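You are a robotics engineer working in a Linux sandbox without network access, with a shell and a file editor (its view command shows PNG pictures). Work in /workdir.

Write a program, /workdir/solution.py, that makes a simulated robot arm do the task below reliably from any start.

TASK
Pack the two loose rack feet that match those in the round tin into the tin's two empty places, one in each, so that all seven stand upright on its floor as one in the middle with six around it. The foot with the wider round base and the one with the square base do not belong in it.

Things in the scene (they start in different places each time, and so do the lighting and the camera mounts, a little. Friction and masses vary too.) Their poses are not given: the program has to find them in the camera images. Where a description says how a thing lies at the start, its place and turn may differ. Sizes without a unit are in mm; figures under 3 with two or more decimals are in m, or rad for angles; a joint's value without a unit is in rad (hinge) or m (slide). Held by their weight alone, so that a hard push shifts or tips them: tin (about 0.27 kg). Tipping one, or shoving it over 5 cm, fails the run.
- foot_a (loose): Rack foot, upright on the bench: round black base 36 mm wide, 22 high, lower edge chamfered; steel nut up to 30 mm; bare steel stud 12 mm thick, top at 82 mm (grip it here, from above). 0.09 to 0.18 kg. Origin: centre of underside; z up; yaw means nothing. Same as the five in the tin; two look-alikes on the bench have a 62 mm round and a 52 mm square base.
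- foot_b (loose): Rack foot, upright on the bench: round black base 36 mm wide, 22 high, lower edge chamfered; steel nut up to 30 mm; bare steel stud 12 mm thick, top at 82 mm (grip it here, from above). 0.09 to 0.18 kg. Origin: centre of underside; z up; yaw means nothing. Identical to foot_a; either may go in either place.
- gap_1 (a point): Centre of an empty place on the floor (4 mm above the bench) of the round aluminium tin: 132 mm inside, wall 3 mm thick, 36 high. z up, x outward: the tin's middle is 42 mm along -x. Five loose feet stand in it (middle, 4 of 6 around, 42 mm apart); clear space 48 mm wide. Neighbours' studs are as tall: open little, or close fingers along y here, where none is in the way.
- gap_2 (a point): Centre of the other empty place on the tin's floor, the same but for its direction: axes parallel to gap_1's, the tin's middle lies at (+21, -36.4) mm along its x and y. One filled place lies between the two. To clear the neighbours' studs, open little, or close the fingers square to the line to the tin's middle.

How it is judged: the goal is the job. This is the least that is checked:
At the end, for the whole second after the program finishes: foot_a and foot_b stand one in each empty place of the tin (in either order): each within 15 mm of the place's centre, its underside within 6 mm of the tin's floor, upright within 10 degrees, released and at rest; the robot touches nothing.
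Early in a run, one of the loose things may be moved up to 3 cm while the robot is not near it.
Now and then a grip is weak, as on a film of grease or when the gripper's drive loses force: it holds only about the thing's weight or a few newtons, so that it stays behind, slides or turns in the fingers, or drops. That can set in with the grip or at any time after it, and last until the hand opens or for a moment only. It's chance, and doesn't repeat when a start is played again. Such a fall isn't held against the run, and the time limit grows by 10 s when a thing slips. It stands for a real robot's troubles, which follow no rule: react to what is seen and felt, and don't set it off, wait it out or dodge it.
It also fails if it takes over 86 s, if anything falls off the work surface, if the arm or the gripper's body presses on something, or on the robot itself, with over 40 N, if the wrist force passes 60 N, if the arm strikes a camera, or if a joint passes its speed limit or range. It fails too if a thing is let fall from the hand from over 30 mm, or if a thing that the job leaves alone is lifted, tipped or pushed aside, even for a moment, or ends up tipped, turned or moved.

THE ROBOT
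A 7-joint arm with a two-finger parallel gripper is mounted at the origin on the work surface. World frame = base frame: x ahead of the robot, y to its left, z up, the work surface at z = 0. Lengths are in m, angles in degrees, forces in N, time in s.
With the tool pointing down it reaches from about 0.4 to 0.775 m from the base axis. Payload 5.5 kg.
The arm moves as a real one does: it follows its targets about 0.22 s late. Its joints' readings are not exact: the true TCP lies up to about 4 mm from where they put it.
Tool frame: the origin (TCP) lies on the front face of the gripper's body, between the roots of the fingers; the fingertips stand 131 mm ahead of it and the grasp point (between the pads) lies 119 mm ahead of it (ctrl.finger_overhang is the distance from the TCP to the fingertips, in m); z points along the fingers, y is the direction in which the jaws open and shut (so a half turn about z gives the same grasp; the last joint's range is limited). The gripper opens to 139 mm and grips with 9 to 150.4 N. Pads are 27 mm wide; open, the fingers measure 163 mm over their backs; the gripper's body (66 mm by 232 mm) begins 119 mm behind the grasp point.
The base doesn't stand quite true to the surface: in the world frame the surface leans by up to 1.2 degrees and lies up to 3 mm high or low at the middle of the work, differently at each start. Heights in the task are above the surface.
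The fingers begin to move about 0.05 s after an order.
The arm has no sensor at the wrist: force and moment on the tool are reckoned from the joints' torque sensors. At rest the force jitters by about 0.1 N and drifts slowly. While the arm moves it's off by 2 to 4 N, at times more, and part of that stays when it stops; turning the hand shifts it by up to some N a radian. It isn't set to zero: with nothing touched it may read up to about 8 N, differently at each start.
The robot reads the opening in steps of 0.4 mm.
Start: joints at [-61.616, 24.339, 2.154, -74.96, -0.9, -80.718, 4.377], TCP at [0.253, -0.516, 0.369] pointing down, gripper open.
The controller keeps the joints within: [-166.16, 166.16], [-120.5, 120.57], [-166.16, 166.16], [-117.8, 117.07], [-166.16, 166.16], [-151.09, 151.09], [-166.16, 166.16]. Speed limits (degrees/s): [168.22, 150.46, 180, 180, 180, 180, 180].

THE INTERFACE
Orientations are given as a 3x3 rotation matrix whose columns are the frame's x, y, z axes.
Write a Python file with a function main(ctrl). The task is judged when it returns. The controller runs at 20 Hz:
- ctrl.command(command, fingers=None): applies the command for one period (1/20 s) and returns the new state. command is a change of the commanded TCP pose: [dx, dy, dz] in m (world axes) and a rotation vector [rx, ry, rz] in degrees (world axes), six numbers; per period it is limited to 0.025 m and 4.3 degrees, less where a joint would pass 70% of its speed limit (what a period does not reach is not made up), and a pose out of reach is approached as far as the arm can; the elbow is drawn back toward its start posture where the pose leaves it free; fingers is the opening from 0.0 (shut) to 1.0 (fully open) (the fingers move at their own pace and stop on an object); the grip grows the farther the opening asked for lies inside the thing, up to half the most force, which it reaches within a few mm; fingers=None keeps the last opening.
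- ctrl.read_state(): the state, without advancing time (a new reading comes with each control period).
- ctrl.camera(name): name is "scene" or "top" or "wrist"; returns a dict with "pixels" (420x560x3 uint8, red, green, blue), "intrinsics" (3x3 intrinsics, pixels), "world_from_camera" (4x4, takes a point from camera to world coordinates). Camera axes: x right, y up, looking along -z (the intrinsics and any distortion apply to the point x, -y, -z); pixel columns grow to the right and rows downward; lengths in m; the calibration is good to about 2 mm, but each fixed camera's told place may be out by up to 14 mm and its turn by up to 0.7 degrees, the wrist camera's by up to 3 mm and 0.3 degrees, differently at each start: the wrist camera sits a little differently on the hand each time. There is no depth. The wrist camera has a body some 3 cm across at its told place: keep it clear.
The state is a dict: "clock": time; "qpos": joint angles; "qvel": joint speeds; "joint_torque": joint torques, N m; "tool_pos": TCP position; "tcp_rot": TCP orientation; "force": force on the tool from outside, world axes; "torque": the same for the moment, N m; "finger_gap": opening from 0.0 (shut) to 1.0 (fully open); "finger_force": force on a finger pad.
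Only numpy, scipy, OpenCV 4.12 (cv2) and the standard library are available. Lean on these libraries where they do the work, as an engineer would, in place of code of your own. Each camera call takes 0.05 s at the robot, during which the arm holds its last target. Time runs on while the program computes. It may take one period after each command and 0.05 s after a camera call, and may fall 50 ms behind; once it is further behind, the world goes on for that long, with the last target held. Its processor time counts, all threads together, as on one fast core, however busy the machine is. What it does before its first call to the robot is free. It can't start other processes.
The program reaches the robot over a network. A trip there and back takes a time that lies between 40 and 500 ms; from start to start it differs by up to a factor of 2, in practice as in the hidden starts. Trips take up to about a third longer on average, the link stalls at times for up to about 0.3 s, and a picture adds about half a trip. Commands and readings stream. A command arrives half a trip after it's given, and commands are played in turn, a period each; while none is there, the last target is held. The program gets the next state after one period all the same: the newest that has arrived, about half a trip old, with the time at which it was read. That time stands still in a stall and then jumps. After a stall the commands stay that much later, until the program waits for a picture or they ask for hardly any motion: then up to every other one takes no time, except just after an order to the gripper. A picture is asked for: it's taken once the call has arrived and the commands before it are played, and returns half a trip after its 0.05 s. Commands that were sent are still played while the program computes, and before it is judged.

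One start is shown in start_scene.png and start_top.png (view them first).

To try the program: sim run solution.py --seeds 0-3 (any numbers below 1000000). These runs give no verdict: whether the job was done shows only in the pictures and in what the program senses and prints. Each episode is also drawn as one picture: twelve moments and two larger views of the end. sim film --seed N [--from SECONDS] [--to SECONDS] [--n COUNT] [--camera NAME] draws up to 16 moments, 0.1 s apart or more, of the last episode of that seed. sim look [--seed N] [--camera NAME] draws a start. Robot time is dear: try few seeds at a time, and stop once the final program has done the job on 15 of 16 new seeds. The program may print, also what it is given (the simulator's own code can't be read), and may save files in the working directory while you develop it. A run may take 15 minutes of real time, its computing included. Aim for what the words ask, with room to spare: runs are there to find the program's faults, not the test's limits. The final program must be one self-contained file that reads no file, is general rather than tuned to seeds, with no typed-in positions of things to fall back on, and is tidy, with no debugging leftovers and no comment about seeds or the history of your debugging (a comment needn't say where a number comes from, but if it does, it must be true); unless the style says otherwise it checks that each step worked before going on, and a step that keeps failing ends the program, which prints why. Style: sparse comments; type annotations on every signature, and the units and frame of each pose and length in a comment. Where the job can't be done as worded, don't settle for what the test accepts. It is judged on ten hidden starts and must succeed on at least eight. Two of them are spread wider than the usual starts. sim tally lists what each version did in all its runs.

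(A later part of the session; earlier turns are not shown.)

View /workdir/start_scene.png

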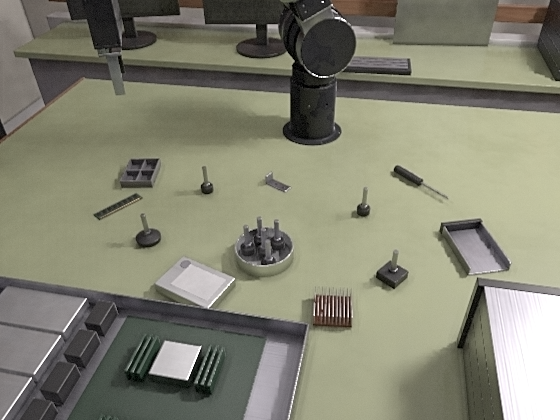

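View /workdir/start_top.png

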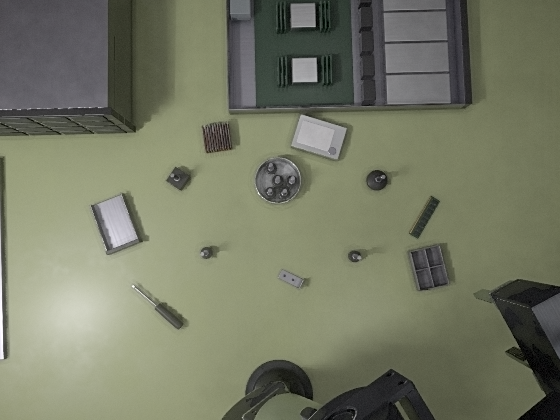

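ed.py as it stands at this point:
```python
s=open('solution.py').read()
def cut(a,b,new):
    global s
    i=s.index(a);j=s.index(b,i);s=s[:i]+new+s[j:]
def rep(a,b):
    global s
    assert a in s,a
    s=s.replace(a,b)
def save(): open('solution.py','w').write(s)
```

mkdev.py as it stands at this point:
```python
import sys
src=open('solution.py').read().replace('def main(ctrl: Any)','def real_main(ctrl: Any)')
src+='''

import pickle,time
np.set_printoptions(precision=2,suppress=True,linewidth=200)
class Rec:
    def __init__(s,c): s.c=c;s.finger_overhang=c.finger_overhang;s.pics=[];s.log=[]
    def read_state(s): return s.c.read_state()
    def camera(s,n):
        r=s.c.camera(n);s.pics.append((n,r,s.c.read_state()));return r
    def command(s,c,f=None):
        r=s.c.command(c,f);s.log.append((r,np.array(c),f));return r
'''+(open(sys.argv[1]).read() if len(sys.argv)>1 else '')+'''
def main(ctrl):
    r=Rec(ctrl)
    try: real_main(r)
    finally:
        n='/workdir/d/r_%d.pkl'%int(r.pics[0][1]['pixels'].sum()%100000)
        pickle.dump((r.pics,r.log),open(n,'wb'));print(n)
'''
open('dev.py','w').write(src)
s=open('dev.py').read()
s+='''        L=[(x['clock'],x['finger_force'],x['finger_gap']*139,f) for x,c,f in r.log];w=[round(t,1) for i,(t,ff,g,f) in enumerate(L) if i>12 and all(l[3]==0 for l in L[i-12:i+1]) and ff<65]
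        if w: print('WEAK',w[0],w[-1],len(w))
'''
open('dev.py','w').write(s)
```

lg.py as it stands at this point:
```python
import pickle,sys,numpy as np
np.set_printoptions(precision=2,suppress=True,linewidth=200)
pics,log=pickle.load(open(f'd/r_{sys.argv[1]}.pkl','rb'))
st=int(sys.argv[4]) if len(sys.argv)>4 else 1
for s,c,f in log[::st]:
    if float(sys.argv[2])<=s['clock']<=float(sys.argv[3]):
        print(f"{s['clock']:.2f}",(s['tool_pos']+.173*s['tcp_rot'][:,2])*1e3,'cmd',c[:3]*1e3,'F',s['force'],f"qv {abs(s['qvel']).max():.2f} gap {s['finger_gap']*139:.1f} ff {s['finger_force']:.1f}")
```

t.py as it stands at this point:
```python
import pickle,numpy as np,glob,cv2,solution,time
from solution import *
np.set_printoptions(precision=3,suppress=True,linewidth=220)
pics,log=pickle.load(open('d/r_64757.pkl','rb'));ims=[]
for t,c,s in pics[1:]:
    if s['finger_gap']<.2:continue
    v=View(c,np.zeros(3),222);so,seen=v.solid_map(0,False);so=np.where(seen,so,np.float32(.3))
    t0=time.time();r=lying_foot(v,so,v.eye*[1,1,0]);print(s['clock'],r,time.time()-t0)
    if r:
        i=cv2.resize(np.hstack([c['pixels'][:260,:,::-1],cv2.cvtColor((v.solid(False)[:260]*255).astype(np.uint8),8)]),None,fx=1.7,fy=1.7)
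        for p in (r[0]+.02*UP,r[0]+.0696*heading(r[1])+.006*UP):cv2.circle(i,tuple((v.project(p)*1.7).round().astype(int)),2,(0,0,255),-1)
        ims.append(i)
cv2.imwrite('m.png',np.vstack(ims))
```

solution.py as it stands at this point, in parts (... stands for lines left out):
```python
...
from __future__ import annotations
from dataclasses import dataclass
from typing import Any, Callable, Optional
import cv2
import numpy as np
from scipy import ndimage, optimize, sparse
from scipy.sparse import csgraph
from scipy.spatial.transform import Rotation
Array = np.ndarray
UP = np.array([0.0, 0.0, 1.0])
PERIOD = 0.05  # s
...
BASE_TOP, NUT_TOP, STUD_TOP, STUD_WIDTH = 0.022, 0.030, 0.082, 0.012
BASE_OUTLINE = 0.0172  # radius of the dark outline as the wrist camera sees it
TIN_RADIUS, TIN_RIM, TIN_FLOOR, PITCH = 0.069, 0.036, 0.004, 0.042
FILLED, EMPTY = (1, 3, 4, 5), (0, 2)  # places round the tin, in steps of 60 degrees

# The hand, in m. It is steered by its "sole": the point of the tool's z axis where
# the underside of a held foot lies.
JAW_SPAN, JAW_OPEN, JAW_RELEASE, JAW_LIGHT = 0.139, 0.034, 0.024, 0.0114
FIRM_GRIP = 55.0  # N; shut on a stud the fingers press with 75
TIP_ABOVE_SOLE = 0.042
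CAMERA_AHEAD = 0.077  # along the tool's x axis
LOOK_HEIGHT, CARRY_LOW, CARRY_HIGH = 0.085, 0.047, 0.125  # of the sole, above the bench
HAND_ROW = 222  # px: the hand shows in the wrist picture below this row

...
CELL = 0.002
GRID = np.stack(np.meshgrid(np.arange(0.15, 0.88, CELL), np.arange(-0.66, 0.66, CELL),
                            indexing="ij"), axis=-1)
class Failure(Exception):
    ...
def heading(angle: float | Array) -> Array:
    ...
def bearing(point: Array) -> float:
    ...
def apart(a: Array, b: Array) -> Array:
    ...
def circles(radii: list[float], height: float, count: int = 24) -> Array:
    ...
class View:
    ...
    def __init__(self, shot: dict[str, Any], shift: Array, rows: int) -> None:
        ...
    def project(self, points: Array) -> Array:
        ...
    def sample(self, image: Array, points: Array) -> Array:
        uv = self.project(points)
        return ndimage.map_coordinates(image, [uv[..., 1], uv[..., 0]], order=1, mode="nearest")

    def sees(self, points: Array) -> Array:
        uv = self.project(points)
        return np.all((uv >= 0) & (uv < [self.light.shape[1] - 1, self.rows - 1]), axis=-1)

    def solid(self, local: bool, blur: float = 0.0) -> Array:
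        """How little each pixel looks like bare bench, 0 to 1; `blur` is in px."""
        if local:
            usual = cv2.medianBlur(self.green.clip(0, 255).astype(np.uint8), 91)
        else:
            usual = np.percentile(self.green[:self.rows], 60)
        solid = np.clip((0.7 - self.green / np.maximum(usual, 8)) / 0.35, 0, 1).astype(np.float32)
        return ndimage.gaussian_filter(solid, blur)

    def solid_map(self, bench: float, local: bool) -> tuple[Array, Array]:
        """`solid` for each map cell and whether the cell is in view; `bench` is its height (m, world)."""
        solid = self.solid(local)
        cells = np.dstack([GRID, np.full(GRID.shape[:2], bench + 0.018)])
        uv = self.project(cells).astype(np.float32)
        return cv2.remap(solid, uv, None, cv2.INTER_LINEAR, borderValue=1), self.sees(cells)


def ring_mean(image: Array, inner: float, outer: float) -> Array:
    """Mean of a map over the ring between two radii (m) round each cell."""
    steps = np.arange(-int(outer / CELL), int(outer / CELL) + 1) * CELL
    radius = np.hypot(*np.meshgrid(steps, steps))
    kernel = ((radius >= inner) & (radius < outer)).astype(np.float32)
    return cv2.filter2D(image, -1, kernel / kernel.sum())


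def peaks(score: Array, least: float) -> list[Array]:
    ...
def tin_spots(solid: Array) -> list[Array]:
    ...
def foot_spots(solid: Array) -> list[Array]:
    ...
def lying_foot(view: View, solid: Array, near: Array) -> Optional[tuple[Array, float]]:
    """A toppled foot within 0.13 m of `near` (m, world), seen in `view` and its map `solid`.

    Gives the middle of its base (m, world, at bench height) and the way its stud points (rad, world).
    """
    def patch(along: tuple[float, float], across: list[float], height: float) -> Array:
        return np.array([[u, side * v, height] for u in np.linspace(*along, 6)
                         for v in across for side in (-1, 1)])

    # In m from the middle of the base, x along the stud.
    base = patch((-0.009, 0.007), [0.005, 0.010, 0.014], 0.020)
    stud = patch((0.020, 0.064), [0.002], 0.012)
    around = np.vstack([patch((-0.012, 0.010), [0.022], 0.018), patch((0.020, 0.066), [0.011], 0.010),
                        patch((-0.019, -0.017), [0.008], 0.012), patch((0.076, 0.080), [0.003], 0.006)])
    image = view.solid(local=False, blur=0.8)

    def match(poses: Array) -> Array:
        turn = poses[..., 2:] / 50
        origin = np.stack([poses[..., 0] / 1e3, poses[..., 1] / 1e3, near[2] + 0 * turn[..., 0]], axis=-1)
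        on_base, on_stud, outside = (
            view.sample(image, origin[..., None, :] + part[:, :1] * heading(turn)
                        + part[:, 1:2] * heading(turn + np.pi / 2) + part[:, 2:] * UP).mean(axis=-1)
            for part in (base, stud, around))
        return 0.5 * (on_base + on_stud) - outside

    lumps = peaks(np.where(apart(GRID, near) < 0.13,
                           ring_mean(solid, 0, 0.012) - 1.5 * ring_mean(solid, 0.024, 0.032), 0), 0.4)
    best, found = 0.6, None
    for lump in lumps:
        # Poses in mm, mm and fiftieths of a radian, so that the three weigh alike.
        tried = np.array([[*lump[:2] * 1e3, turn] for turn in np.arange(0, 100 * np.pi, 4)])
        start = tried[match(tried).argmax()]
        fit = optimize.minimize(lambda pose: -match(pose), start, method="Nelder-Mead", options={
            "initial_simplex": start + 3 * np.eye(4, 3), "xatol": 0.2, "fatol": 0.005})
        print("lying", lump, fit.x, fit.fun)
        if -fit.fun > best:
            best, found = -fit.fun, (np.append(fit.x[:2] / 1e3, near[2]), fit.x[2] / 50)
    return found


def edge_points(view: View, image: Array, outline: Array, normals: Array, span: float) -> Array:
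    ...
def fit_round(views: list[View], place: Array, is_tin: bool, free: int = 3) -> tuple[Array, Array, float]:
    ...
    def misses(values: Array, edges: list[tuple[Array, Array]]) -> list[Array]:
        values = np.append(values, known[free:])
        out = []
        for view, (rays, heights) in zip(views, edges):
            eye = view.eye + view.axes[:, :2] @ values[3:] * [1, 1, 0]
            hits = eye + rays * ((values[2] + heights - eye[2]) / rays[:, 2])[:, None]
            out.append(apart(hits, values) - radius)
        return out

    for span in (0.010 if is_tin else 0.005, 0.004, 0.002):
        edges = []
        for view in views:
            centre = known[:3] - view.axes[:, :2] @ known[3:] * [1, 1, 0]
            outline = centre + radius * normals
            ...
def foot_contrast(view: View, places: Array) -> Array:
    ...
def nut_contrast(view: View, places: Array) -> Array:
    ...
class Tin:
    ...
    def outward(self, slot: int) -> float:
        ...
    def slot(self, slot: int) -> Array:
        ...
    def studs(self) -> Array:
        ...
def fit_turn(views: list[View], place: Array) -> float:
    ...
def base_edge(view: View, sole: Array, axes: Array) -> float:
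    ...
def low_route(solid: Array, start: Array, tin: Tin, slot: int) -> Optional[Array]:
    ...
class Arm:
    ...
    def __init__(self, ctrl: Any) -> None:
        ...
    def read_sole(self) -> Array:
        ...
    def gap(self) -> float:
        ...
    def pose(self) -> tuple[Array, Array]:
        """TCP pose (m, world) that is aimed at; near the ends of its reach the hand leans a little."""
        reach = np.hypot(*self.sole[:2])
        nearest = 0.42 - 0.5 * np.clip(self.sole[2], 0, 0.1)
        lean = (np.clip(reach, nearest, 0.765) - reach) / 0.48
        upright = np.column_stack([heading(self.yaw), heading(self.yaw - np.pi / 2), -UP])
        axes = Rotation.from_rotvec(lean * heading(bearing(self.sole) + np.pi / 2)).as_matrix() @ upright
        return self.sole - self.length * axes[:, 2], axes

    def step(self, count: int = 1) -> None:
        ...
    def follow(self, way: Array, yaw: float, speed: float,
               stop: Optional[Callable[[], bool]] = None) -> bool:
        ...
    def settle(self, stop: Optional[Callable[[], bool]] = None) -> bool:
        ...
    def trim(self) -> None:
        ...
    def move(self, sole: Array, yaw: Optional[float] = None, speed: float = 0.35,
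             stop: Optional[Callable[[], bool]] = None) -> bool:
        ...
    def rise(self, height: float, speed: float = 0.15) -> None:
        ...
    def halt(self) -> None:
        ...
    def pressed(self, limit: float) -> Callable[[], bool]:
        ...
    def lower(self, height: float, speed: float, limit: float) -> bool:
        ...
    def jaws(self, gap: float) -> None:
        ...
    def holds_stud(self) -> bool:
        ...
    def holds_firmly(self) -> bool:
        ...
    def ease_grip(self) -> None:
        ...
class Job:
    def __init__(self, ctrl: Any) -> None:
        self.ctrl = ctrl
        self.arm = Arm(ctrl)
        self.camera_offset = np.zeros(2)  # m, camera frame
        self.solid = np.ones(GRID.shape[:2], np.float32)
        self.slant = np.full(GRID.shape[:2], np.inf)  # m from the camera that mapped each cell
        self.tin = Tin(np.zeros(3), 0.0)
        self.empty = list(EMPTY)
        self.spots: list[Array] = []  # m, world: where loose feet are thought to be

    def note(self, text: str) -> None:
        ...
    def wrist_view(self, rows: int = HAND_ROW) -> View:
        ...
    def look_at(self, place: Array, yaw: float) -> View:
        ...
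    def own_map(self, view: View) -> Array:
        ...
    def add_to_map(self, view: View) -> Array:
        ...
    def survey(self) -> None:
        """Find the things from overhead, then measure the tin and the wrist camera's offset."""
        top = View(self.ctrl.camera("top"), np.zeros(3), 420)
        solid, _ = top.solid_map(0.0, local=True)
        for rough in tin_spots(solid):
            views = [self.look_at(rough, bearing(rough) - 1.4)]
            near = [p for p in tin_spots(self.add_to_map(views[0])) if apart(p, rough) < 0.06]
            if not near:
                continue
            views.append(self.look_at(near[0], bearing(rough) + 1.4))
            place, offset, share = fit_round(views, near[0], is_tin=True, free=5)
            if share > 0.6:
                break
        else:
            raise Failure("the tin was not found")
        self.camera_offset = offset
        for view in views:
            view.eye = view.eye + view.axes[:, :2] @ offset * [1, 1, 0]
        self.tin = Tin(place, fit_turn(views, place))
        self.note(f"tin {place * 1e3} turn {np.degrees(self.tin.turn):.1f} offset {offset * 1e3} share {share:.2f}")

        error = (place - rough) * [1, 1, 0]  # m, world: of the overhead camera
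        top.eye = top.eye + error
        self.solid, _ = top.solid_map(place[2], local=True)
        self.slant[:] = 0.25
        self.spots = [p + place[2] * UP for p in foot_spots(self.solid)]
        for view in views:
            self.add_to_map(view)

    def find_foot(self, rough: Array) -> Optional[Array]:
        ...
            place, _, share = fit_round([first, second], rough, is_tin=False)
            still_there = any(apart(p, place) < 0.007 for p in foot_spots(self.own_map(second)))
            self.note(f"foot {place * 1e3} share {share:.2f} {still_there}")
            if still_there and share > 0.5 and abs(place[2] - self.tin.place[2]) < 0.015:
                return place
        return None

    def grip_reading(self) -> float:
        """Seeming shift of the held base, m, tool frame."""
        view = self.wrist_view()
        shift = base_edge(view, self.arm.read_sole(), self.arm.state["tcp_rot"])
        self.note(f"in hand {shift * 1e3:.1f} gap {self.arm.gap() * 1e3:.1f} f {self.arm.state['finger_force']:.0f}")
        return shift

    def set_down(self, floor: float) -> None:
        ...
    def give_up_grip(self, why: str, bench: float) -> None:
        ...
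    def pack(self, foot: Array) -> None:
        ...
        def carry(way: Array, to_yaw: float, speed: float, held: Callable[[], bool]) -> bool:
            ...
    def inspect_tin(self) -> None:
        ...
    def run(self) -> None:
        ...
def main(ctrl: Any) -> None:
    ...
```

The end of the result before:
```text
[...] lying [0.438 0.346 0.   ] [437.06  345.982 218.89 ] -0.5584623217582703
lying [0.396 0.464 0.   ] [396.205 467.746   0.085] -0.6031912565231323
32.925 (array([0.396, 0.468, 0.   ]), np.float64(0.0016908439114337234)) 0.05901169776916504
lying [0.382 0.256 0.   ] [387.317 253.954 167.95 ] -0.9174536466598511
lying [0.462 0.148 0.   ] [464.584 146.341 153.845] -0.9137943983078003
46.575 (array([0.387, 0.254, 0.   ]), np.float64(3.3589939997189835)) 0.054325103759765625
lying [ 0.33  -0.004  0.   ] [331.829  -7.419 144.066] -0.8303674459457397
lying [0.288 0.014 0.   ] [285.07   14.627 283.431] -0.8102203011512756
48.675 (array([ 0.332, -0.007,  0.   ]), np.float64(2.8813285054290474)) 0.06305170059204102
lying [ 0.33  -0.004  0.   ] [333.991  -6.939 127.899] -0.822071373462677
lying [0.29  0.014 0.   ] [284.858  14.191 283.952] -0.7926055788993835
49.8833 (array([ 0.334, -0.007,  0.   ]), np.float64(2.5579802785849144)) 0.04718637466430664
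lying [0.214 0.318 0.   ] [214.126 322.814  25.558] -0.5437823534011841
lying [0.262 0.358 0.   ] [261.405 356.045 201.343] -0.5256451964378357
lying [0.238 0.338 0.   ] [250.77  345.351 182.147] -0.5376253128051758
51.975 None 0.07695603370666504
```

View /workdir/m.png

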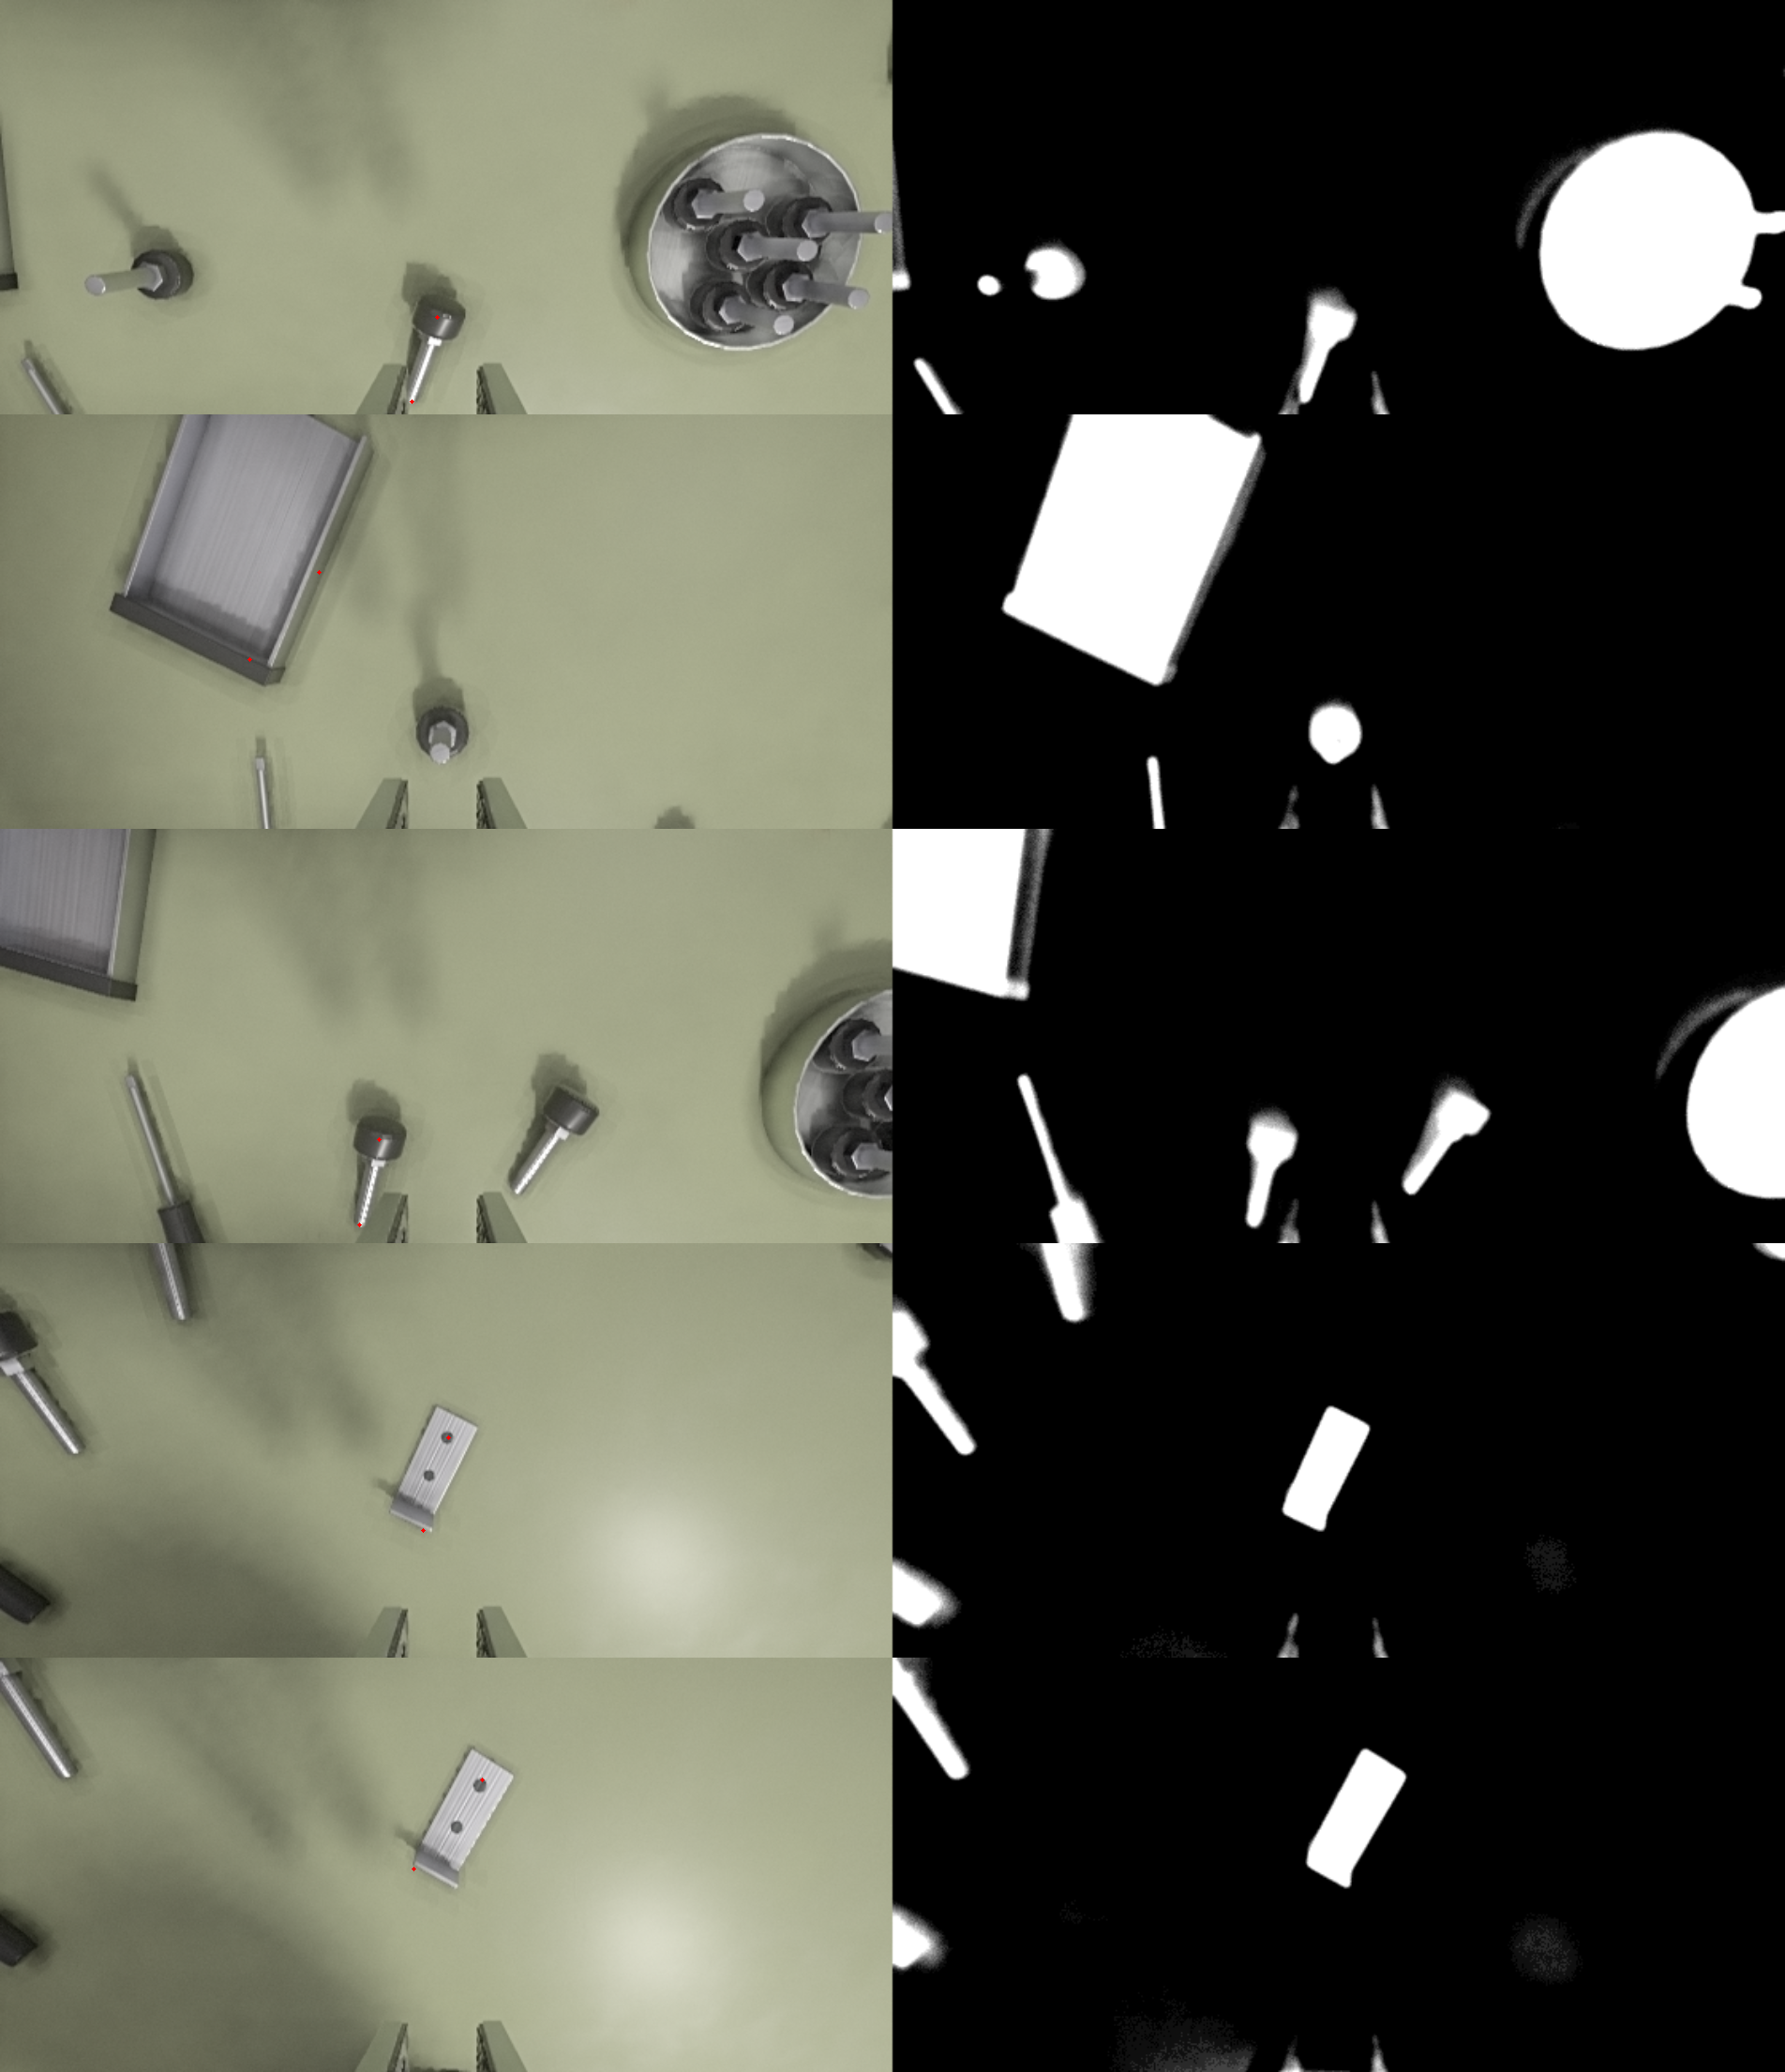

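```bash
cd /workdir; python3 - <<'E'
from ed import *
cut("    def solid(self","        cells = np.dstack",'''    def solid_map(self, bench: float, local: bool) -> tuple[Array, Array]:
        """For each map cell: how little it looks like bare bench (0 to 1), and whether it is in view.

        `bench` is the bench's height (m, world); `local` follows uneven light over the picture.
        """
        if local:
            usual = cv2.medianBlur(self.green.clip(0, 255).astype(np.uint8), 91)
        else:
            usual = np.percentile(self.green[:self.rows], 60)
        solid = np.clip((0.7 - self.green / np.maximum(usual, 8)) / 0.35, 0, 1).astype(np.float32)
''')
cut("    # In m from the middle","    def match",'''    # In m from the middle of the base, x along the stud.
    base = patch((-0.008, 0.007), [0.004, 0.008, 0.012], 0.022)
    stud = patch((0.022, 0.066), [0.002], 0.011)
    around = np.vstack([patch((-0.010, 0.010), [0.021], 0.018), patch((0.024, 0.068), [0.008], 0.010),
                        patch((-0.018, -0.016), [0.008], 0.014), patch((0.072, 0.076), [0.002], 0.007)])
    hue = cv2.GaussianBlur(view.green, (0, 0), 0.8) / cv2.GaussianBlur(view.light + 10, (0, 0), 0.8)
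    image = np.clip(1 - hue / np.percentile(hue[:view.rows], 60), 0, 1)

''')
rep('''    best, found = 0.6, None''','''    best, found = 0.5, None''')
rep("np.clip(self.sole[2], 0, 0.1)","min(self.sole[2], 0.1)")
rep('''    def grip_reading(''','''    def stand_up(self, rough: Array) -> Optional[Array]:
        """Stand up the foot lying near `rough` (m, world); gives where it should then be (m, world)."""
        arm = self.arm
        last = None
        for _ in range(5):
            view = self.look_at(rough, bearing(rough))
            found = lying_foot(view, np.where(self.others, 0, self.add_to_map(view)), rough)
            if found is None:
                return None
            base, pointing = found
            self.note(f"lying {base * 1e3} {np.degrees(pointing):.0f}")
            if last is not None and apart(base, last) < 0.003:
                break
            last, rough = base, base + 0.03 * heading(pointing)
        else:
            raise Failure("the toppled foot keeps rolling")

        # Only a corner of each pad takes the stud's end, lightly, so that the foot can swing on it.
        along = heading(pointing)
        pinch = base + 0.071 * along - TIP_ABOVE_SOLE * UP
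        yaw = bearing(base) + (pointing - bearing(base) + np.pi / 2) % np.pi - np.pi / 2
        if np.any(self.others & (apart(GRID, pinch) < 0.028)):
            raise Failure("there is no room for the fingers beside the toppled foot")
        arm.fingers = JAW_RELEASE / JAW_SPAN
        arm.move(np.append(pinch[:2], base[2] + 0.06), yaw)
        arm.trim()
        if arm.lower(pinch[2] + 0.006, 0.06, 7):
            return base
        arm.lower(pinch[2] - 0.006, 0.004, 3)
        low = arm.read_sole() + 0.001 * UP
        self.note(f"bench at {(low - pinch) * 1e3}")
        arm.move(low)
        arm.jaws(JAW_PINCH)
        arm.step(6)
        self.note(f"pinch {arm.gap() * 1e3} {arm.state['finger_force']}")
        swing = np.linspace(0, np.pi / 2, 12)[1:, None]
        arm.follow(low + 0.070 * np.sin(swing) * UP - 0.085 * (1 - np.cos(swing)) * along, yaw, 0.06,
                   arm.pressed(15))
        self.note(f"pinch {arm.gap() * 1e3} {arm.state['finger_force']}")
        arm.jaws(JAW_RELEASE)
        return base - 0.02 * along

    def grip_reading(''')
rep("JAW_LIGHT = 0.139, 0.034, 0.024, 0.0114","JAW_LIGHT, JAW_PINCH = 0.139, 0.034, 0.024, 0.0114, 0.0117")
rep('''        for view in views:
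            self.add_to_map(view)
''','''        self.others = self.solid > 0.5
        for spot in self.spots[:2]:
            self.others &= apart(GRID, spot) > 0.035
        for view in views:
            self.add_to_map(view)
''')
rep('''        self.empty = list(EMPTY)
''','''        self.others = np.zeros(GRID.shape[:2], bool)  # cells under things that stay where they are
        self.empty = list(EMPTY)
''')
save()
E
sed -i 's/cv2.cvtColor((v.solid(False)\[:260\]\*255)/cv2.cvtColor((np.clip(1-v.green\/(v.light+10)\/.19,0,1)[:260]*255)/' t.py; python3 t.py | grep -v None
cat > ex.py <<'E'
def real_main(ctrl):
    j=Job(ctrl);a=j.arm;j.survey()
    f=j.find_foot(j.spots[0])
    room=cv2.distanceTransform((~j.others).astype(np.uint8),cv2.DIST_L2,5)*CELL
    def rm(p): return room.flat[apart(GRID,p).argmin()]
    ang=max(np.arange(0,6.28,.3),key=lambda t:min(rm(f+d*heading(t)) for d in (-.03,.05,.08,.12,.15)));d=heading(ang)
    a.fingers=0;a.move(f-0.04*d+0.06*UP);a.move(f-0.04*d+0.025*UP);a.move(f+0.05*d+0.025*UP,speed=0.1)
    p=f+0.03*d
    for k in range(2):
        p=j.stand_up(p)
        if p is None:break
        r=j.find_foot(p);print('RESULT',r)
        if r is not None:break
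E
python3 mkdev.py ex.py; sim run dev.py --seeds 20 | grep -v "drawn"
```

```text
lying [0.538 0.302 0.   ] [537.647 301.074 260.468] -0.37133172154426575
lying [0.444 0.348 0.   ] [438.875 340.99  140.313] -0.4337829649448395
lying [0.542 0.302 0.   ] [540.586 299.571 176.323] -0.38810282945632935
lying [0.54 0.22 0.  ] [540.896 222.02  213.657] -0.36197027564048767
lying [0.542 0.224 0.   ] [541.671 220.764 172.339] -0.3724268972873688
lying [0.462 0.15  0.   ] [462.322 146.793 155.162] -0.6118685007095337
29.1333 (array([0.462, 0.147, 0.   ]), np.float64(3.103231536951016)) 0.04638099670410156
lying [0.434 0.344 0.   ] [433.051 343.003 288.05 ] -0.3831460177898407
lying [0.438 0.346 0.   ] [437.497 343.774 184.508] -0.3921108543872833
lying [0.396 0.464 0.   ] [397.32  468.956   0.485] -0.4857980012893677
lying [0.382 0.256 0.   ] [385.462 253.275 168.325] -0.65095454454422
lying [0.462 0.148 0.   ] [464.917 143.963 153.424] -0.6432899236679077
46.575 (array([0.385, 0.253, 0.   ]), np.float64(3.366499602554795)) 0.06164360046386719
lying [ 0.33  -0.004  0.   ] [333.2    -7.667 143.911] -0.7505577206611633
lying [0.288 0.014 0.   ] [284.62   17.025 299.042] -0.7316656112670898
48.675 (array([ 0.333, -0.008,  0.   ]), np.float64(2.8782210089334974)) 0.0547947883605957
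lying [ 0.33  -0.004  0.   ] [335.621  -7.317 127.567] -0.7593559622764587
lying [0.29  0.014 0.   ] [287.247  16.158 299.626] -0.7126960754394531
49.8833 (array([ 0.336, -0.007,  0.   ]), np.float64(2.5513360935913925)) 0.05898761749267578
lying [0.214 0.318 0.   ] [217.826 322.702  29.262] -0.33159446716308594
lying [0.262 0.358 0.   ] [260.273 356.456 200.042] -0.2821234464645386
lying [0.238 0.338 0.   ] [237.629 339.114 194.492] -0.2865036725997925
seed 20: ran (36.98 s, 1.47 s of it while the program computed)
  peaks (forces smoothed over 0.04 s; joint_speed as a share of its limit): {'wrist_N': 47.5, 'joint_speed': 0.49}
  printed:
      6.3 s  tin [577.24 -31.04   2.55] turn 8.0 offset [-0.45  1.54] share 1.00
      8.7 s  feet [(array([540.49, 300.02,   2.55]), np.float64(0.9895833333333334), np.float32(0.6043594))]
     10.3 s  foot [540.11 299.98  -1.07] share 0.86 True
    lying [0.5  0.27 0.  ] [501.31 273.84 186.39] -0.6504876613616943
    lying [0.44 0.34 0.  ] [438.08 341.89 122.09] -0.43862757086753845
    lying [0.47 0.25 0.  ] [452.   241.29  28.61] -0.4191333055496216
     17.8 s  lying [501.31 273.84  -1.07] 214
    lying [0.5  0.27 0.  ] [502.98 274.35 186.24] -0.6337080001831055
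    lying [0.44 0.34 0.  ] [438.26 340.89 100.38] -0.45889973640441895
    lying [0.47 0.25 0.  ] [459.55 239.    37.22] -0.44481080770492554
     19.2 s  lying [502.98 274.35  -1.07] 213
     25.9 s  bench at [ 0.23 -0.24  0.7 ]
     27.1 s  pinch 11.737332372025957 2.8740144520998
     30.0 s  pinch 11.737332372025957 2.9289228469133377
     32.9 s  feet [(array([555.37, 307.47,  -1.07]), np.float64(0.9895833333333334), np.float32(0.63333607))]
     35.1 s  foot [554.9  307.52   0.14] share 0.85 True
    RESULT [0.55 0.31 0.  ]
    /workdir/d/r_64757.pkl
    WEAK 11.9 16.7 97
1 run
```

```bash
cd /workdir; python3 lg.py 64757 22.5 30.3 2; sim film --seed 20 --from 26 --to 31 --n 8 --camera wrist
```

```bash
cd /workdir; sleep 20; cp pics/$(ls -t pics | head -1) m.png; ls -t pics | head -1
```

View /workdir/m.png

```text
22.52 [443.9  235.08 -21.06] cmd [ 0.    0.   -0.94] F [-1.36 -5.42  0.82] qv 7.60 gap 23.8 ff 0.0
22.62 [443.81 235.01 -26.65] cmd [ 0.   0.  -0.2] F [-1.01 -4.9   0.72] qv 6.91 gap 23.8 ff 0.0
22.71 [443.68 234.92 -31.06] cmd [0. 0. 0.] F [-0.19 -5.7   0.3 ] qv 5.27 gap 23.8 ff 0.0
22.81 [443.58 234.84 -34.38] cmd [0. 0. 0.] F [-0.55 -6.42  0.03] qv 3.13 gap 23.8 ff 0.0
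22.92 [443.71 234.91 -36.04] cmd [0. 0. 0.] F [-0.3  -5.38  0.47] qv 1.44 gap 23.8 ff 0.0
23.02 [443.95 235.08 -36.44] cmd [0. 0. 0.] F [-0.6  -5.51  0.72] qv 0.57 gap 23.8 ff 0.0
23.12 [444.07 235.17 -36.53] cmd [ 0.  0. -0.] F [-0.57 -5.79  0.21] qv 0.45 gap 23.8 ff 0.0
23.22 [443.95 235.11 -36.7 ] cmd [ 0.    0.   -0.03] F [-0.49 -5.63  0.7 ] qv 0.41 gap 23.8 ff 0.0
23.32 [443.77 234.99 -36.89] cmd [ 0.   0.  -0.1] F [-0.54 -5.77  0.53] qv 0.41 gap 23.8 ff 0.0
23.41 [443.6  234.88 -37.05] cmd [ 0.    0.   -0.16] F [-0.42 -5.81  0.63] qv 0.43 gap 23.8 ff 0.0
23.52 [443.45 234.77 -37.18] cmd [ 0.    0.   -0.19] F [-0.46 -6.08  0.29] qv 0.39 gap 23.8 ff 0.0
23.58 [443.37 234.73 -37.28] cmd [ 0.   0.  -0.2] F [-0.67 -6.31  0.42] qv 0.32 gap 23.8 ff 0.0
23.58 [443.37 234.73 -37.28] cmd [ 0.   0.  -0.2] F [-0.67 -6.31  0.42] qv 0.32 gap 23.8 ff 0.0
23.82 [443.58 234.84 -37.85] cmd [ 0.   0.  -0.2] F [-0.52 -5.88 -0.23] qv 0.38 gap 23.8 ff 0.0
23.91 [443.65 234.9  -38.06] cmd [ 0.   0.  -0.2] F [-0.65 -5.82 -0.43] qv 0.22 gap 23.8 ff 0.0
24.00 [443.74 234.98 -38.14] cmd [ 0.   0.  -0.2] F [-0.89 -5.89 -0.29] qv 0.17 gap 23.8 ff 0.0
24.11 [443.85 235.02 -38.3 ] cmd [ 0.   0.  -0.2] F [-1.04 -6.06 -0.08] qv 0.34 gap 23.8 ff 0.0
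24.20 [443.91 235.06 -38.58] cmd [ 0.   0.  -0.2] F [-0.49 -6.24 -0.17] qv 0.48 gap 23.8 ff 0.0
24.31 [443.96 235.09 -38.99] cmd [ 0.   0.  -0.2] F [-0.41 -6.18 -0.12] qv 0.53 gap 23.8 ff 0.0
24.42 [444.02 235.13 -39.4 ] cmd [ 0.   0.  -0.2] F [-0.9  -5.95 -0.07] qv 0.60 gap 23.8 ff 0.0
24.52 [444.1  235.18 -39.76] cmd [ 0.   0.  -0.2] F [-1.11 -5.44  0.05] qv 0.50 gap 23.8 ff 0.0
24.62 [444.2  235.25 -40.09] cmd [ 0.   0.  -0.2] F [-1.46 -5.25  0.06] qv 0.57 gap 23.8 ff 0.0
24.70 [444.26 235.28 -40.4 ] cmd [ 0.   0.  -0.2] F [-1.24 -5.42  0.17] qv 0.55 gap 23.8 ff 0.0
24.82 [444.37 235.36 -40.81] cmd [ 0.   0.  -0.2] F [-1.56 -5.51  0.45] qv 0.53 gap 23.8 ff 0.0
24.92 [444.32 235.32 -41.22] cmd [ 0.   0.  -0.2] F [-1.52 -5.88  0.37] qv 0.47 gap 23.8 ff 0.0
25.01 [444.13 235.19 -41.66] cmd [ 0.   0.  -0.2] F [-1.76 -5.88  0.2 ] qv 0.56 gap 23.8 ff 0.0
25.12 [444.   235.12 -42.15] cmd [ 0.   0.  -0.2] F [-1.63 -6.   -0.38] qv 0.52 gap 23.8 ff 0.0
25.21 [443.96 235.09 -42.52] cmd [ 0.   0.  -0.2] F [-0.94 -5.17  0.51] qv 0.51 gap 23.8 ff 0.0
25.32 [443.92 235.06 -42.96] cmd [ 0.   0.  -0.2] F [-0.57 -4.94  0.22] qv 0.48 gap 23.8 ff 0.0
25.42 [443.89 235.05 -43.36] cmd [ 0.   0.  -0.2] F [-1.16 -5.74  0.23] qv 0.51 gap 23.8 ff 0.1
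25.52 [443.91 235.04 -43.48] cmd [ 0.2  -0.21  2.38] F [-3.96 -4.7  17.96] qv 0.27 gap 23.8 ff 8.9
25.62 [443.92 235.04 -43.51] cmd [0. 0. 0.] F [-5.93 -4.91 24.71] qv 0.35 gap 23.8 ff 12.4
25.72 [443.94 235.03 -43.54] cmd [0. 0. 0.] F [-8.22 -4.64 36.33] qv 0.23 gap 23.8 ff 18.2
25.81 [443.93 235.01 -43.57] cmd [0. 0. 0.] F [-10.24  -4.44  45.92] qv 0.20 gap 23.8 ff 23.0
25.91 [443.95 235.01 -43.56] cmd [ 0.02 -0.02  0.44] F [-10.49  -4.56  43.7 ] qv 0.29 gap 23.8 ff 21.8
26.02 [443.96 235.03 -43.52] cmd [0. 0. 0.] F [-9.11 -4.53 34.06] qv 0.31 gap 23.8 ff 17.0
26.12 [443.93 235.03 -43.5 ] cmd [0. 0. 0.] F [-6.82 -4.54 24.65] qv 0.25 gap 23.8 ff 12.3
26.21 [443.92 235.02 -43.46] cmd [0. 0. 0.] F [-4.3  -4.57 15.14] qv 0.18 gap 23.8 ff 7.5
26.31 [443.9  235.04 -43.43] cmd [0. 0. 0.] F [-2.35 -4.32  8.32] qv 0.20 gap 23.8 ff 4.0
26.42 [443.91 235.03 -43.41] cmd [0. 0. 0.] F [-1.29 -4.2   4.51] qv 0.22 gap 23.8 ff 2.1
26.51 [443.79 234.83 -43.35] cmd [0. 0. 0.] F [-0.61 -5.57  0.04] qv 0.96 gap 23.8 ff 0.2
26.61 [443.47 234.26 -43.26] cmd [0. 0. 0.] F [-1.05 -5.97  0.56] qv 0.43 gap 14.3 ff 0.0
26.71 [443.67 234.25 -43.11] cmd [0. 0. 0.] F [-0.87 -5.7   1.14] qv 0.31 gap 12.1 ff 0.3
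26.81 [443.69 234.37 -42.99] cmd [0. 0. 0.] F [-0.98 -5.79  0.84] qv 0.16 gap 11.7 ff 2.6
26.92 [443.86 234.56 -42.7 ] cmd [0. 0. 0.] F [-1.05 -5.9   1.06] qv 0.30 gap 11.7 ff 2.9
27.02 [444.02 234.7  -42.47] cmd [0. 0. 0.] F [-1.38 -6.02  0.53] qv 0.10 gap 11.7 ff 2.9
27.11 [444.07 234.74 -42.38] cmd [0.   0.   0.04] F [-1.31 -5.99  0.37] qv 0.16 gap 11.7 ff 2.9
27.22 [444.07 234.75 -42.35] cmd [0.04 0.02 0.51] F [-1.42 -5.83  0.28] qv 0.16 gap 11.7 ff 2.9
27.31 [444.1  234.79 -42.31] cmd [0.11 0.07 1.48] F [-1.53 -6.06  0.42] qv 0.09 gap 11.7 ff 2.9
27.42 [444.09 234.79 -42.25] cmd [0.18 0.12 2.45] F [-1.35 -5.81  0.45] qv 0.28 gap 11.7 ff 2.9
27.52 [444.05 234.76 -41.79] cmd [0.62 0.41 2.83] F [-0.68 -5.7  -0.62] qv 1.67 gap 11.7 ff 2.9
27.61 [443.95 234.83 -40.3 ] cmd [0.63 0.42 2.88] F [-0.47 -5.65 -1.08] qv 3.49 gap 11.7 ff 2.8
27.72 [444.1  235.26 -36.65] cmd [1.02 0.68 2.71] F [-0.39 -4.44 -1.11] qv 5.96 gap 11.7 ff 2.8
27.82 [445.04 235.83 -31.65] cmd [1.12 0.74 2.64] F [-1.09 -4.85 -0.68] qv 7.53 gap 11.7 ff 2.8
27.92 [446.42 236.61 -26.08] cmd [1.37 0.9  2.48] F [-1.23 -5.9  -0.36] qv 8.29 gap 11.7 ff 2.8
28.02 [448.15 237.52 -20.58] cmd [1.6  1.05 2.27] F [-0.97 -5.9  -0.4 ] qv 8.60 gap 11.7 ff 2.8
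28.12 [450.16 238.56 -15.29] cmd [1.67 1.1  2.2 ] F [-0.04 -6.47 -0.32] qv 8.91 gap 11.7 ff 2.9
28.20 [451.93 240.02 -11.14] cmd [1.92 1.26 1.89] F [-0.67 -5.62 -0.4 ] qv 8.91 gap 11.7 ff 2.8
28.31 [454.77 242.16  -5.99] cmd [1.92 1.26 1.89] F [-0.84 -6.32  0.7 ] qv 8.72 gap 11.7 ff 2.9
28.41 [457.9  244.12  -1.47] cmd [2.11 1.39 1.56] F [-0.74 -5.48 -0.19] qv 8.60 gap 11.7 ff 2.9
28.52 [461.73 246.51   3.3 ] cmd [2.11 1.39 1.56] F [-1.58 -5.75 -0.48] qv 9.08 gap 11.7 ff 3.0
28.62 [465.79 249.13   7.88] cmd [2.26 1.49 1.22] F [-1.54 -6.11 -0.35] qv 9.36 gap 11.7 ff 3.0
28.72 [469.96 251.82  11.79] cmd [2.26 1.49 1.22] F [-1.91 -5.69  0.49] qv 9.62 gap 11.7 ff 3.1
28.82 [473.84 254.41  14.62] cmd [2.37 1.57 0.87] F [-1.53 -5.65  0.34] qv 9.78 gap 11.7 ff 3.1
28.92 [477.88 257.08  16.99] cmd [2.37 1.57 0.87] F [-1.78 -5.39 -0.05] qv 10.05 gap 11.7 ff 3.1
29.02 [482.24 259.94  19.3 ] cmd [2.44 1.61 0.52] F [-2.58 -5.49  0.56] qv 10.15 gap 11.7 ff 3.1
29.12 [486.84 262.99  21.46] cmd [2.44 1.61 0.52] F [-1.36 -5.19  0.42] qv 10.33 gap 11.7 ff 3.1
29.21 [491.16 265.84  23.2 ] cmd [2.31 1.52 0.16] F [-2.14 -6.87  0.09] qv 10.39 gap 11.7 ff 3.0
29.32 [496.35 269.24  24.83] cmd [1.68 1.11 0.12] F [-1.97 -6.19  1.91] qv 10.43 gap 11.7 ff 3.0
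29.41 [500.76 272.15  25.88] cmd [0.8  0.53 0.06] F [-2.12 -5.97  0.72] qv 10.31 gap 11.7 ff 3.0
29.51 [505.51 275.26  26.64] cmd [0.17 0.11 0.01] F [-1.43 -6.33  1.08] qv 9.48 gap 11.7 ff 3.0
29.62 [509.82 278.09  26.95] cmd [0. 0. 0.] F [-1.78 -6.19  2.07] qv 7.14 gap 11.7 ff 2.9
29.72 [512.43 279.84  27.01] cmd [0. 0. 0.] F [-1.1  -6.18  1.47] qv 4.09 gap 11.7 ff 2.9
29.82 [513.85 280.75  27.25] cmd [0. 0. 0.] F [-1.11 -6.21  2.4 ] qv 1.91 gap 11.7 ff 2.9
29.90 [514.48 281.2   27.54] cmd [0. 0. 0.] F [-1.48 -5.93  0.47] qv 0.84 gap 11.7 ff 2.9
30.02 [514.82 281.49  27.75] cmd [0. 0. 0.] F [-1.88 -5.56  0.24] qv 0.54 gap 11.7 ff 2.9
30.12 [514.92 281.58  27.77] cmd [0. 0. 0.] F [-2.32 -5.95 -0.02] qv 0.45 gap 11.7 ff 2.9
30.13 [514.92 281.57  27.76] cmd [0. 0. 0.] F [-2.25 -5.91  0.22] qv 0.52 gap 11.7 ff 2.9
picture: /workdir/pics/part_2_20.png
```

```text
part_2_20.png
```

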